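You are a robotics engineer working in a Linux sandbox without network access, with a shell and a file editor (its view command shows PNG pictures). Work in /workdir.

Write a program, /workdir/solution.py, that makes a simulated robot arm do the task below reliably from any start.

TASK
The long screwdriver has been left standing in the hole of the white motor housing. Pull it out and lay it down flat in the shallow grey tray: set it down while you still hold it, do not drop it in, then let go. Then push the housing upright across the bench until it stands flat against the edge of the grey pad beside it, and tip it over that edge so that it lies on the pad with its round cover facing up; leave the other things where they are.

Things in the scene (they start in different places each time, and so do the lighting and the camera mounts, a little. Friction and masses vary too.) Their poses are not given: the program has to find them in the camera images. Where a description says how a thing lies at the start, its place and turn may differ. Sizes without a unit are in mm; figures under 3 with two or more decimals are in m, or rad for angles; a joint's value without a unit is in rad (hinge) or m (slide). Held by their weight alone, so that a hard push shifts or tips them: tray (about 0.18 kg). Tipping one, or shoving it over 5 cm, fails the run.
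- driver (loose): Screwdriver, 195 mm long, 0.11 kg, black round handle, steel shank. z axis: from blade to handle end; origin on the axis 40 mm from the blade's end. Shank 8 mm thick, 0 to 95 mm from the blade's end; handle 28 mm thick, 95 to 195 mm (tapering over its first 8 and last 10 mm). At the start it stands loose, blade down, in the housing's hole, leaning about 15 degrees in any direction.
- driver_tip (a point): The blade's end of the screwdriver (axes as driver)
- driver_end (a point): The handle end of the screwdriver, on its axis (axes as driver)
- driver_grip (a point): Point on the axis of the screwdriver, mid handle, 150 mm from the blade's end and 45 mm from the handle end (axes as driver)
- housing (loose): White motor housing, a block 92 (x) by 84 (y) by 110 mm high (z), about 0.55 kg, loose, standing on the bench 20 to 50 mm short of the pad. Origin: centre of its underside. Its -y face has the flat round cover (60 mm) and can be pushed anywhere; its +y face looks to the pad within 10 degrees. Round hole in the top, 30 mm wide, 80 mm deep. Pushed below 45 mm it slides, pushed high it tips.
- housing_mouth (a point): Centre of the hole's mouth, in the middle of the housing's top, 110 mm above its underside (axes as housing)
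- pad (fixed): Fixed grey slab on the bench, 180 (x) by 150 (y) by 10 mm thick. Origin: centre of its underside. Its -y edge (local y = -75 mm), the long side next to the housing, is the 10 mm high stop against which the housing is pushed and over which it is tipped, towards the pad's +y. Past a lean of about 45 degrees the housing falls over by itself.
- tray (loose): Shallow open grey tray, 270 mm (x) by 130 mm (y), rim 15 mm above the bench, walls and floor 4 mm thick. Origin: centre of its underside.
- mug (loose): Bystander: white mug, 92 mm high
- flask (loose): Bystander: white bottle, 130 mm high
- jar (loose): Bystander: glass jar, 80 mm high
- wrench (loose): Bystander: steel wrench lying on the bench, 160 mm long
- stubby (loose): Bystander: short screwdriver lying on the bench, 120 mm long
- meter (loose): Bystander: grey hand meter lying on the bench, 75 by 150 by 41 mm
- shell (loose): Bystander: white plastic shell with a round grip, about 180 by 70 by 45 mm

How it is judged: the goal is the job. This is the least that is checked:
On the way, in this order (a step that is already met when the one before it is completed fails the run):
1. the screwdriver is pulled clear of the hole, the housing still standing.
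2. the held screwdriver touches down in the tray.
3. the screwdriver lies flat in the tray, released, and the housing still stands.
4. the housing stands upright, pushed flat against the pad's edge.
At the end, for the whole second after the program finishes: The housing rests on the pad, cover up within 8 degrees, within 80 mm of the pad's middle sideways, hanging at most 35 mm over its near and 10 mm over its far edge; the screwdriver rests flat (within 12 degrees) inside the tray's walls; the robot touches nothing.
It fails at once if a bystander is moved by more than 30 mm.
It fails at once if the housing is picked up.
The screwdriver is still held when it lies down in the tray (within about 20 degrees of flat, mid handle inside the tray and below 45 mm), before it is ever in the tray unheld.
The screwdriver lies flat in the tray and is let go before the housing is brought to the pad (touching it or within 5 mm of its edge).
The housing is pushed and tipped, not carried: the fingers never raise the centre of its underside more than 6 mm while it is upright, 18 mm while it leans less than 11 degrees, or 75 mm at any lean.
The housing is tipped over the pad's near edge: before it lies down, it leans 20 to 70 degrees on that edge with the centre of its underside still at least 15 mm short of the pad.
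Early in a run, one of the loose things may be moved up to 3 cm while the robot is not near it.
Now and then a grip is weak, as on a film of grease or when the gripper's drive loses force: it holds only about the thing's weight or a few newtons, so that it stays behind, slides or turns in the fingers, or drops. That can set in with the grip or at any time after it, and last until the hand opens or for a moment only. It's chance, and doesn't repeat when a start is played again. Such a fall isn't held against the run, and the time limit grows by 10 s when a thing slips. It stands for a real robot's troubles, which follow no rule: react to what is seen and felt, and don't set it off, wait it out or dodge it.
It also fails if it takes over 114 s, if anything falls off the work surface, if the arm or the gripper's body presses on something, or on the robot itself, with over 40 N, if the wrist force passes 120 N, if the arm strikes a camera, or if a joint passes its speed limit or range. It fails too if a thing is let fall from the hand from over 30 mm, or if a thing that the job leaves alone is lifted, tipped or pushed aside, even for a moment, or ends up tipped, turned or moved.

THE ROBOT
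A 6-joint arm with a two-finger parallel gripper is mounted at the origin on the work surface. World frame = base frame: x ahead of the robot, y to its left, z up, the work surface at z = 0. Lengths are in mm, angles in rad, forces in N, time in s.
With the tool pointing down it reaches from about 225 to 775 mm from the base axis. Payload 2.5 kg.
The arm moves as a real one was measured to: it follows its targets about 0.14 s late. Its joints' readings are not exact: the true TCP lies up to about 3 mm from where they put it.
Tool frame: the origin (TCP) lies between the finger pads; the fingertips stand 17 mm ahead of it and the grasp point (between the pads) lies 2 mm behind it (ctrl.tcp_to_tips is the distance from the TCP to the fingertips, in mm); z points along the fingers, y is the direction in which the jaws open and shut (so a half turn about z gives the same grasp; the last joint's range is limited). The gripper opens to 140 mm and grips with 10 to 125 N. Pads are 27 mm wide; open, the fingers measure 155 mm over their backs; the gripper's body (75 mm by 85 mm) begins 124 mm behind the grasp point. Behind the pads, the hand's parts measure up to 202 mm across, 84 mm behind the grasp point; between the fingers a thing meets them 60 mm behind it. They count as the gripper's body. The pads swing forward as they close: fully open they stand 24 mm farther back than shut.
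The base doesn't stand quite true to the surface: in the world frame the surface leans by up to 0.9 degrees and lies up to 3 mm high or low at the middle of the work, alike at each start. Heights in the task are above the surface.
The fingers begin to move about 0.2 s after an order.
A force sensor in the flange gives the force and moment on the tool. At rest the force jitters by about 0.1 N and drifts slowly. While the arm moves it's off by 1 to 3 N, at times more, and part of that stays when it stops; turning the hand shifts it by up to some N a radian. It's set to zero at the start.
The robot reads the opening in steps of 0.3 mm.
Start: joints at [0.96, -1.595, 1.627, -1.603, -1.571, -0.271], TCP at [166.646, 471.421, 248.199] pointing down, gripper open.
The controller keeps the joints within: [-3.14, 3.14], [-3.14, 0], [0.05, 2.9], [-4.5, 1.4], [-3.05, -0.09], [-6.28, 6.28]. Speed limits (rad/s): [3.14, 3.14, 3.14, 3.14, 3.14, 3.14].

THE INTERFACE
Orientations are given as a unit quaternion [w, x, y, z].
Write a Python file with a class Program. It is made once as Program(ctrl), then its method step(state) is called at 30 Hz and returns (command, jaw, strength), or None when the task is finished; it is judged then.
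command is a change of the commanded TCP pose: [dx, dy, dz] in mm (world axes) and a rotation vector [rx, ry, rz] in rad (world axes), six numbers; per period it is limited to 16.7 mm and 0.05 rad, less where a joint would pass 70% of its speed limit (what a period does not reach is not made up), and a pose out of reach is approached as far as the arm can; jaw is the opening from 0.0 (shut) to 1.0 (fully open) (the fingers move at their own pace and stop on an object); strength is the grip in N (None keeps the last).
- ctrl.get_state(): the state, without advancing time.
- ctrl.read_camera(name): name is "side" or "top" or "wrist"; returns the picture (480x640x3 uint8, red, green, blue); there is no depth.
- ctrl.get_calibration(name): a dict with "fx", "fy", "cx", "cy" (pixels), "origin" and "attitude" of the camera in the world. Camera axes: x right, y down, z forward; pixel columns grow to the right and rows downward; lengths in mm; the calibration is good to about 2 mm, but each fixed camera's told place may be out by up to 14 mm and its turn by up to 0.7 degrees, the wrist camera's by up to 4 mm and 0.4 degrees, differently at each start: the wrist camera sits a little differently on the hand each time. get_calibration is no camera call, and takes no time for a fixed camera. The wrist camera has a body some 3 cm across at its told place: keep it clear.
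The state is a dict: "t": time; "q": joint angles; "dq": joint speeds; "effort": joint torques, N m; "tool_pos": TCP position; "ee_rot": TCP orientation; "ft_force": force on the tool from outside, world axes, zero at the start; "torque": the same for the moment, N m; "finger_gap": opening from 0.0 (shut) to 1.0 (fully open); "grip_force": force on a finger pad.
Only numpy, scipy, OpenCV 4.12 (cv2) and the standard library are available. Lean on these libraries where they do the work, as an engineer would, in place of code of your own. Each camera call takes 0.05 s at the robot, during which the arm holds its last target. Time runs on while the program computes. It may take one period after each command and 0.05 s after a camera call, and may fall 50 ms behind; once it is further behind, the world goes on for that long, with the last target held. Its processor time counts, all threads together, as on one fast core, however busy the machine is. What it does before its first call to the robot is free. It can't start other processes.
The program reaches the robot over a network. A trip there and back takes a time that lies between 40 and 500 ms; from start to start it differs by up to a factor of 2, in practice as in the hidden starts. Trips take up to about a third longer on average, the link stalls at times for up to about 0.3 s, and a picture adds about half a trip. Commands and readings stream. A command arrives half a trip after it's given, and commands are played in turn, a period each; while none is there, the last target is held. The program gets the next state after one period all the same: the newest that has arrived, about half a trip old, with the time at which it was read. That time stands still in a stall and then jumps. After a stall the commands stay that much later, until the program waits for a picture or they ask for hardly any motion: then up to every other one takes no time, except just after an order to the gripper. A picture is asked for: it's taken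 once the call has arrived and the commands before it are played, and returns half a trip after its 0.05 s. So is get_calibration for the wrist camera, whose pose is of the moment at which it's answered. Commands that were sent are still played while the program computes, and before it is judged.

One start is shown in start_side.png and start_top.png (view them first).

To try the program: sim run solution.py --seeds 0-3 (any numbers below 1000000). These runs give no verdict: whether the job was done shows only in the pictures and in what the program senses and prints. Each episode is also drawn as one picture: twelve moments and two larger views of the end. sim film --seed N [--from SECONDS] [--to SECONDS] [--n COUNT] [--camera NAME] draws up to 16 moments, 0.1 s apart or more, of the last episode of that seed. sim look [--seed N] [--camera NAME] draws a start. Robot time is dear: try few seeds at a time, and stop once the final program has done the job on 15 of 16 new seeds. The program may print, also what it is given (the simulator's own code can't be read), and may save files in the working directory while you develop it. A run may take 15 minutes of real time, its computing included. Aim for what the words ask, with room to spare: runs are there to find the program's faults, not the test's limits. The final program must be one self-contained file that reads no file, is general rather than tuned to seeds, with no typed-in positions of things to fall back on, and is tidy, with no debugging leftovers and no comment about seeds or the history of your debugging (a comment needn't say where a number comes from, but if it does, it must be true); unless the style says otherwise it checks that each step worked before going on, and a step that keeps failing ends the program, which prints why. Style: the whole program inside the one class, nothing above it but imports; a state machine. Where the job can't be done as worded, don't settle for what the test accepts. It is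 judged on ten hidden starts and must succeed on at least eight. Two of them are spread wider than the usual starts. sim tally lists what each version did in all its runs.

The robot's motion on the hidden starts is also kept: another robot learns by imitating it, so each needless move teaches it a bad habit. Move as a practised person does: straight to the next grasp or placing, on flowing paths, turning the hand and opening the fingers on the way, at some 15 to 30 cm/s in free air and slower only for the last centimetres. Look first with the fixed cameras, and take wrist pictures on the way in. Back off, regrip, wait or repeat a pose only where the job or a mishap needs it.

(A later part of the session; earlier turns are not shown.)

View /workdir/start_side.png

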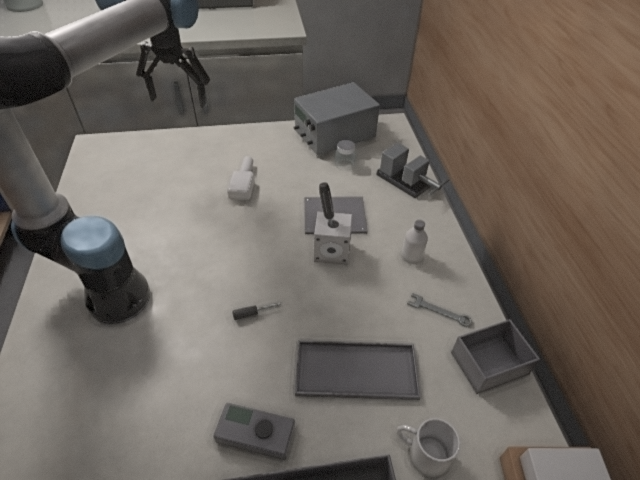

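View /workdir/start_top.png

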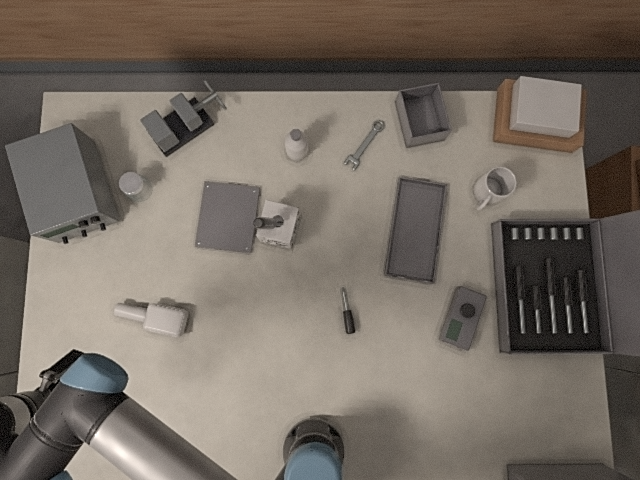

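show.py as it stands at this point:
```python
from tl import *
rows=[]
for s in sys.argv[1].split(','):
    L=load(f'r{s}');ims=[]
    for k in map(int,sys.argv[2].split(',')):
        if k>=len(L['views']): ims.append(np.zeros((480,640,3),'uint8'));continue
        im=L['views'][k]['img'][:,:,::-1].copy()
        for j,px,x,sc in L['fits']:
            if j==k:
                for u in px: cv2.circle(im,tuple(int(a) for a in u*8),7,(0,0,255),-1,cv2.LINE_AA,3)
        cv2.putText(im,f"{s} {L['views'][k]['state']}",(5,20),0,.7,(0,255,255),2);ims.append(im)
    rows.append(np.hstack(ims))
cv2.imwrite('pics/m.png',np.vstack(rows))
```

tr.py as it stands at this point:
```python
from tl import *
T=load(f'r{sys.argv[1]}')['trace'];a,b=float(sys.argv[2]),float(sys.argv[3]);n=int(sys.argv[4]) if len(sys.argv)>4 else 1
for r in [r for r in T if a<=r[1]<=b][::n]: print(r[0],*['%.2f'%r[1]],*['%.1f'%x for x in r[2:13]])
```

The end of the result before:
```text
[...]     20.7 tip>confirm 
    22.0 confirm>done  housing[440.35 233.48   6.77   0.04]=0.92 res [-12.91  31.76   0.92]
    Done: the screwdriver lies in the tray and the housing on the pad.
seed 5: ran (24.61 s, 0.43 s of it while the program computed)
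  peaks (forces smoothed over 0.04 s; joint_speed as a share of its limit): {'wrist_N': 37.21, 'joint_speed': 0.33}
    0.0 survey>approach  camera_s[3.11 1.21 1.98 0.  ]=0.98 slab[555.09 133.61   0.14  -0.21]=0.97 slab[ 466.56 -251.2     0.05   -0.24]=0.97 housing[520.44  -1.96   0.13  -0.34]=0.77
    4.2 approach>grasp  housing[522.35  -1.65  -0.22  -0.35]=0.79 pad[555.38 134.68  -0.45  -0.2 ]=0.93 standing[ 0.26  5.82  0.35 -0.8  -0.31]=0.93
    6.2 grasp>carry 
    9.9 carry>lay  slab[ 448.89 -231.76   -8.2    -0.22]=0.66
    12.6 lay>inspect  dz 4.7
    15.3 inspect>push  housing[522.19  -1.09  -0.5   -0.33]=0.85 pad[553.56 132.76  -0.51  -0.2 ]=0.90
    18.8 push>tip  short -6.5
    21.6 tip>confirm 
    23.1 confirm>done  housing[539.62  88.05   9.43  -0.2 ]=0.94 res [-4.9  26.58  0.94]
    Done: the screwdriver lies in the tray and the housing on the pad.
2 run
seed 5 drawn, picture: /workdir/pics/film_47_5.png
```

```bash
cd /workdir; python3 show.py 3,5 2,3,4,5; python3 tr.py 3 4.4 5.6 3;echo; python3 tr.py 3 10.2 12 2; echo; python3 tr.py 3 15.4 20.8 2
```

View /workdir/pics/film_47_5.png

View /workdir/pics/m.png

```text
grasp 4.41 440.8 178.6 200.3 460.2 147.2 163.3 -0.5 0.9 -2.6 66.3 0.0
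grasp 4.49 445.8 173.5 189.4 461.8 144.0 160.5 -1.2 0.8 -1.6 60.1 0.0
grasp 4.61 451.6 164.2 178.5 462.0 143.6 160.1 -0.7 0.5 -1.2 60.1 0.0
grasp 4.68 455.0 157.8 172.5 462.0 143.6 160.1 -1.0 -0.6 -1.6 60.1 0.0
grasp 4.78 458.6 150.4 165.9 462.0 143.6 160.1 -1.0 -1.0 -1.5 60.1 0.0
grasp 4.89 460.9 145.6 161.8 462.0 143.6 160.1 -1.1 0.2 -1.7 60.1 0.0
grasp 4.99 461.7 144.0 160.5 462.0 143.6 160.1 -1.9 -0.3 -2.0 60.1 0.0
grasp 5.10 461.9 143.6 160.2 462.0 143.6 160.1 -0.8 -0.4 -1.6 52.1 0.0
grasp 5.17 462.0 143.6 160.1 462.0 143.6 160.1 -0.9 -0.2 -1.9 35.6 0.0
carry 5.24 462.1 143.6 160.2 462.1 143.6 160.4 -0.2 0.4 -1.0 25.0 36.3
carry 5.38 462.1 143.6 160.2 462.6 143.6 164.7 -0.4 0.2 -1.1 25.0 36.3
carry 5.50 462.1 143.6 160.2 464.2 143.8 177.1 -0.6 0.3 -1.2 25.0 36.3
carry 5.60 462.1 143.6 160.2 466.4 144.1 195.2 -0.5 0.1 -1.2 25.0 36.3

lay 10.22 548.9 -279.5 63.1 551.2 -278.2 34.3 0.1 -1.7 -2.1 25.0 36.2
lay 10.25 549.3 -279.2 57.3 551.2 -278.2 33.5 0.3 -2.1 -2.3 25.0 36.2
lay 10.32 550.0 -278.6 47.9 551.2 -278.2 32.7 -0.3 -1.9 -2.5 25.0 36.2
lay 10.36 550.3 -278.3 43.6 551.2 -278.2 31.9 -0.2 -1.9 -2.6 25.0 36.2
lay 10.48 550.9 -278.1 37.1 551.2 -278.2 31.1 -0.8 -1.3 -1.6 25.0 36.2
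lay 10.56 551.0 -278.1 35.5 551.2 -278.2 30.3 -0.0 -0.7 -1.2 25.0 36.2
lay 10.62 551.0 -278.1 34.6 551.2 -278.2 29.5 -0.3 -1.4 -1.4 25.0 36.2
lay 10.69 551.1 -278.1 33.6 551.2 -278.2 28.7 0.1 -1.4 -1.4 25.0 36.2
lay 10.76 551.1 -278.1 32.8 551.2 -278.2 27.9 0.2 -1.2 -1.7 25.0 36.2
lay 10.82 551.1 -278.1 32.0 551.2 -278.2 27.1 -0.2 -1.1 -1.0 25.0 36.2
lay 10.89 551.1 -278.1 31.2 551.2 -278.2 26.3 -0.2 -1.2 -0.5 25.0 36.3
lay 10.96 551.2 -278.2 30.7 551.2 -278.2 25.5 -1.3 -0.9 3.3 25.0 36.6
lay 11.03 551.4 -278.3 30.2 551.2 -278.2 27.2 -1.8 -1.0 6.5 25.0 36.8
lay 11.08 551.6 -278.5 29.9 551.3 -278.3 30.0 -2.3 -0.6 9.2 25.0 37.1
lay 11.08 551.6 -278.5 29.9 551.3 -278.3 30.5 -2.3 -0.6 9.2 25.0 37.1
lay 11.21 552.1 -278.7 29.1 551.3 -278.3 30.5 -4.0 -0.0 17.7 25.0 37.8
lay 11.28 552.4 -278.9 28.9 551.3 -278.3 30.5 -5.8 0.5 22.8 25.0 38.3
lay 11.33 552.7 -279.0 28.8 551.3 -278.3 30.5 -6.1 1.0 27.2 25.0 38.6
lay 11.40 552.7 -279.0 28.9 551.3 -278.3 30.5 1.0 -0.7 15.9 25.0 37.6
lay 11.46 552.4 -278.8 29.4 551.3 -278.3 30.5 1.6 -1.5 6.8 25.0 36.9
lay 11.53 551.9 -278.6 30.1 551.3 -278.3 30.5 0.7 -1.2 2.2 25.0 36.5
lay 11.59 551.6 -278.4 30.4 551.3 -278.3 30.5 0.2 -1.4 0.5 25.0 36.4
lay 11.66 551.5 -278.3 30.5 551.3 -278.3 30.5 -0.1 -0.9 -0.0 27.6 5.5
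inspect 11.75 551.3 -278.3 30.4 551.3 -278.3 30.9 -0.3 -1.3 -0.8 47.2 0.0
inspect 11.82 551.3 -278.3 30.5 551.3 -278.3 33.8 -0.2 -1.2 -0.7 48.0 0.0
inspect 11.88 551.3 -278.3 30.4 551.3 -278.3 41.3 -0.2 -1.1 -0.5 48.0 0.0
inspect 11.93 551.3 -278.3 30.5 551.3 -278.3 54.1 -0.2 -1.2 -0.7 48.0 0.0
inspect 11.98 551.3 -278.3 30.5 551.3 -278.3 70.5 0.0 -1.1 -0.7 48.0 0.0

push 15.42 446.8 58.3 103.4 443.9 63.0 44.4 0.0 0.2 0.6 32.0 0.0
push 15.48 446.3 59.2 91.2 443.8 64.0 44.4 -0.0 0.0 0.6 32.0 0.0
push 15.50 446.1 59.4 88.0 443.7 66.1 44.4 0.4 0.3 0.3 32.0 0.0
push 15.56 445.6 60.3 76.4 443.6 69.2 44.4 0.2 -0.8 -0.4 32.0 0.0
push 15.68 444.3 61.9 56.1 443.8 72.7 44.4 0.5 0.2 -1.5 32.0 0.0
push 15.75 443.9 62.4 49.8 444.2 76.4 44.4 0.1 -0.1 -1.0 32.0 0.0
push 15.82 443.8 62.6 46.4 444.9 80.0 44.4 -0.1 -1.0 -0.3 32.0 0.0
push 15.87 443.8 62.8 45.5 445.7 83.5 44.4 -0.4 -0.5 -0.5 32.0 0.0
push 15.96 443.8 63.9 44.6 446.3 87.1 44.4 -0.2 -0.9 0.3 32.0 0.0
push 16.02 443.7 65.6 44.5 446.5 90.8 44.4 -0.7 -1.2 -0.8 32.0 0.0
push 16.09 443.7 68.2 44.4 446.5 94.4 44.4 -1.1 -0.8 -1.3 32.0 0.0
push 16.16 443.8 71.3 44.4 446.4 97.9 44.4 -0.7 -0.5 -0.6 32.0 0.0
push 16.23 444.2 74.5 44.4 446.3 100.7 44.4 -0.3 -1.5 0.4 32.0 0.4
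push 16.29 444.8 78.1 44.4 446.2 102.8 44.4 -0.6 -1.7 0.3 32.0 0.5
push 16.36 445.4 81.7 44.4 446.1 104.0 44.4 -0.6 -2.4 -0.2 32.0 0.6
push 16.43 446.0 85.3 44.4 446.1 104.9 44.4 -1.2 -2.2 -0.0 32.0 0.6
push 16.49 446.4 88.9 44.4 446.0 105.6 44.4 -0.4 -1.9 -0.4 32.0 0.6
push 16.56 446.5 92.5 44.4 446.0 106.4 44.4 -0.6 -1.9 -0.4 32.0 0.6
push 16.62 446.5 95.5 44.4 445.9 107.2 44.4 -0.6 -1.4 0.3 32.0 0.6
push 16.68 446.4 98.6 44.4 445.9 108.0 44.4 -0.6 -1.7 -0.2 32.0 0.6
push 16.76 446.3 101.3 44.4 445.9 108.8 44.4 -0.7 -1.8 -0.1 32.0 0.6
push 16.82 446.2 102.7 44.4 445.8 109.6 44.4 -0.9 -1.9 -0.3 32.0 0.6
push 16.88 446.2 103.9 44.4 445.8 110.3 44.4 -0.8 -1.6 -0.4 32.0 0.7
push 16.95 446.1 104.9 44.4 445.7 111.1 44.4 -0.9 -1.2 0.3 32.0 0.7
push 17.02 446.1 105.9 44.4 445.7 111.9 44.4 -0.2 -1.7 0.3 32.0 0.7
push 17.08 446.0 106.6 44.4 445.7 112.7 44.4 -0.1 -1.3 0.6 32.0 0.7
push 17.15 446.0 107.3 44.4 445.6 113.5 44.4 0.1 -1.5 0.4 32.0 0.7
push 17.22 446.0 108.1 44.4 445.6 114.2 44.4 0.1 -1.3 0.6 32.0 0.7
push 17.27 445.9 108.7 44.4 445.5 115.0 44.4 0.2 -1.6 -0.1 32.0 0.7
push 17.36 445.9 109.8 44.4 445.5 115.8 44.4 -0.4 -1.6 0.6 32.0 0.7
push 17.40 445.9 110.3 44.4 445.5 116.6 44.4 -0.8 -1.4 0.2 32.0 0.7
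push 17.47 445.8 111.1 44.4 445.4 117.4 44.4 -0.5 -1.6 0.2 32.0 0.7
push 17.56 445.8 111.9 44.4 445.4 118.1 44.4 -2.0 -5.9 2.1 32.0 2.8
push 17.62 445.7 112.2 44.4 445.4 118.9 44.4 -2.7 -9.5 3.9 32.0 4.6
push 17.68 445.7 112.4 44.4 445.5 117.3 44.4 -3.7 -14.0 5.7 32.0 6.6
push 17.73 445.8 112.7 44.4 445.6 114.0 44.4 -4.7 -17.8 7.3 32.0 8.7
push 17.78 445.8 112.9 44.4 445.7 112.3 44.4 -5.6 -21.4 8.7 32.0 10.5
tip 17.87 445.8 113.1 44.4 445.8 111.9 44.4 -7.3 -27.5 11.3 32.0 13.6
tip 17.93 445.8 113.4 44.4 445.9 109.6 44.6 -8.2 -32.6 13.6 32.0 16.1
tip 18.02 445.9 113.7 44.5 446.0 106.7 47.6 -10.2 -39.8 16.7 32.0 19.5
tip 18.08 445.9 113.7 44.5 446.1 105.4 55.7 -10.5 -40.6 16.8 32.0 20.0
tip 18.12 445.9 113.5 44.5 446.1 105.4 66.6 -9.8 -36.4 14.4 32.0 17.8
tip 18.23 445.8 112.5 44.4 446.1 105.4 77.6 -4.7 -16.9 6.2 32.0 7.9
tip 18.29 445.8 112.0 44.4 446.1 105.4 88.7 -2.2 -6.9 2.4 32.0 3.2
tip 18.36 445.8 111.2 44.5 446.1 105.4 98.7 0.4 0.4 -0.3 32.0 0.0
tip 18.43 445.8 109.2 45.8 446.1 105.4 104.3 -0.4 -0.4 -1.8 32.0 0.0
tip 18.46 445.7 108.1 47.5 446.1 105.4 105.4 -0.2 0.0 -2.2 32.0 0.0
tip 18.55 445.9 106.2 56.7 446.1 105.8 105.4 0.5 0.5 -1.7 32.0 0.0
tip 18.61 446.1 105.7 65.0 446.0 108.1 105.4 0.7 0.6 -1.1 32.0 0.0
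tip 18.68 446.2 105.5 75.4 445.8 111.9 106.2 -0.8 0.3 -1.3 32.0 0.0
tip 18.75 446.4 105.3 87.3 445.6 115.5 108.2 -0.6 0.0 -1.2 32.0 0.0
tip 18.82 446.5 105.3 96.9 445.4 118.7 110.9 -0.4 -0.2 0.5 32.0 0.0
tip 18.89 446.5 105.4 101.9 445.3 121.9 113.6 -0.3 -0.3 0.2 32.0 0.0
tip 18.94 446.4 105.7 103.7 445.1 125.2 116.1 -0.0 -0.6 0.1 32.0 0.0
tip 19.00 446.2 106.9 104.7 444.9 128.7 118.5 -0.6 -0.9 -0.8 32.0 0.0
tip 19.09 445.9 110.6 105.9 444.8 132.1 120.8 -0.4 -0.5 -1.2 32.0 0.0
tip 19.16 445.7 113.5 107.6 444.6 135.7 123.0 -0.4 -5.9 0.8 32.0 2.6
tip 19.20 445.7 115.3 109.0 444.4 139.4 125.0 -0.9 -7.1 2.8 32.0 3.2
tip 19.23 445.7 116.8 110.3 444.2 143.1 126.9 -1.9 -7.7 4.1 32.0 3.4
tip 19.36 445.5 122.9 115.1 444.0 146.9 128.8 -1.8 -7.4 4.8 32.0 3.4
tip 19.43 445.4 126.4 117.5 443.8 150.7 130.4 -1.6 -6.3 4.3 32.0 3.0
tip 19.49 445.2 129.9 119.9 443.7 154.6 131.9 -0.6 -5.7 3.2 32.0 2.7
tip 19.56 445.0 133.5 122.1 443.5 158.6 133.3 0.2 -4.4 2.9 32.0 2.4
tip 19.62 444.8 137.2 124.2 443.3 162.5 134.6 -0.6 -4.2 2.6 32.0 2.1
tip 19.68 444.6 140.5 125.9 443.1 166.6 135.7 0.1 -2.8 2.8 32.0 1.9
tip 19.72 444.5 142.4 126.9 442.9 170.7 136.6 -0.4 -3.0 2.2 32.0 1.7
tip 19.77 444.3 145.7 128.4 442.7 174.8 137.5 0.2 -3.7 1.7 32.0 1.3
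tip 19.89 443.9 152.6 131.2 442.5 178.9 138.2 0.3 -1.8 0.9 32.0 0.9
tip 19.96 443.7 156.5 132.6 442.2 183.0 138.6 -1.1 -1.2 0.3 32.0 0.6
tip 20.02 443.5 160.5 133.9 442.0 187.2 139.1 -1.0 -1.1 0.2 32.0 0.4
tip 20.09 443.2 164.6 135.1 441.8 191.4 139.3 -0.4 -1.4 -1.2 32.0 0.2
tip 20.15 443.0 168.1 136.0 441.6 195.6 139.4 -0.9 -1.7 -0.9 32.0 0.2
tip 20.21 442.9 171.7 136.8 441.4 199.7 139.3 -1.1 -1.1 -0.3 32.0 0.2
tip 20.29 442.6 176.8 137.7 441.2 203.9 139.2 -0.9 -0.5 -1.2 32.0 0.1
tip 20.33 442.5 179.4 138.1 441.0 208.1 138.8 -1.3 -0.4 -0.4 32.0 0.1
tip 20.40 442.3 183.6 138.6 440.8 212.2 138.3 -0.7 -0.5 -0.9 32.0 0.0
tip 20.48 442.0 188.8 139.1 440.6 216.3 137.7 -0.3 -0.6 -0.5 32.0 0.0
tip 20.56 441.8 193.5 139.3 440.4 219.3 137.3 0.3 -0.4 -0.2 32.0 0.0
tip 20.59 441.7 195.6 139.3 440.4 220.5 137.1 0.1 -0.3 -0.4 32.0 0.0
confirm 20.66 441.4 199.8 139.2 440.4 220.5 137.2 -0.5 -0.9 -0.4 32.0 0.0
confirm 20.74 441.2 205.0 139.0 440.4 219.9 138.0 -1.4 -1.1 -0.1 32.0 0.0
```

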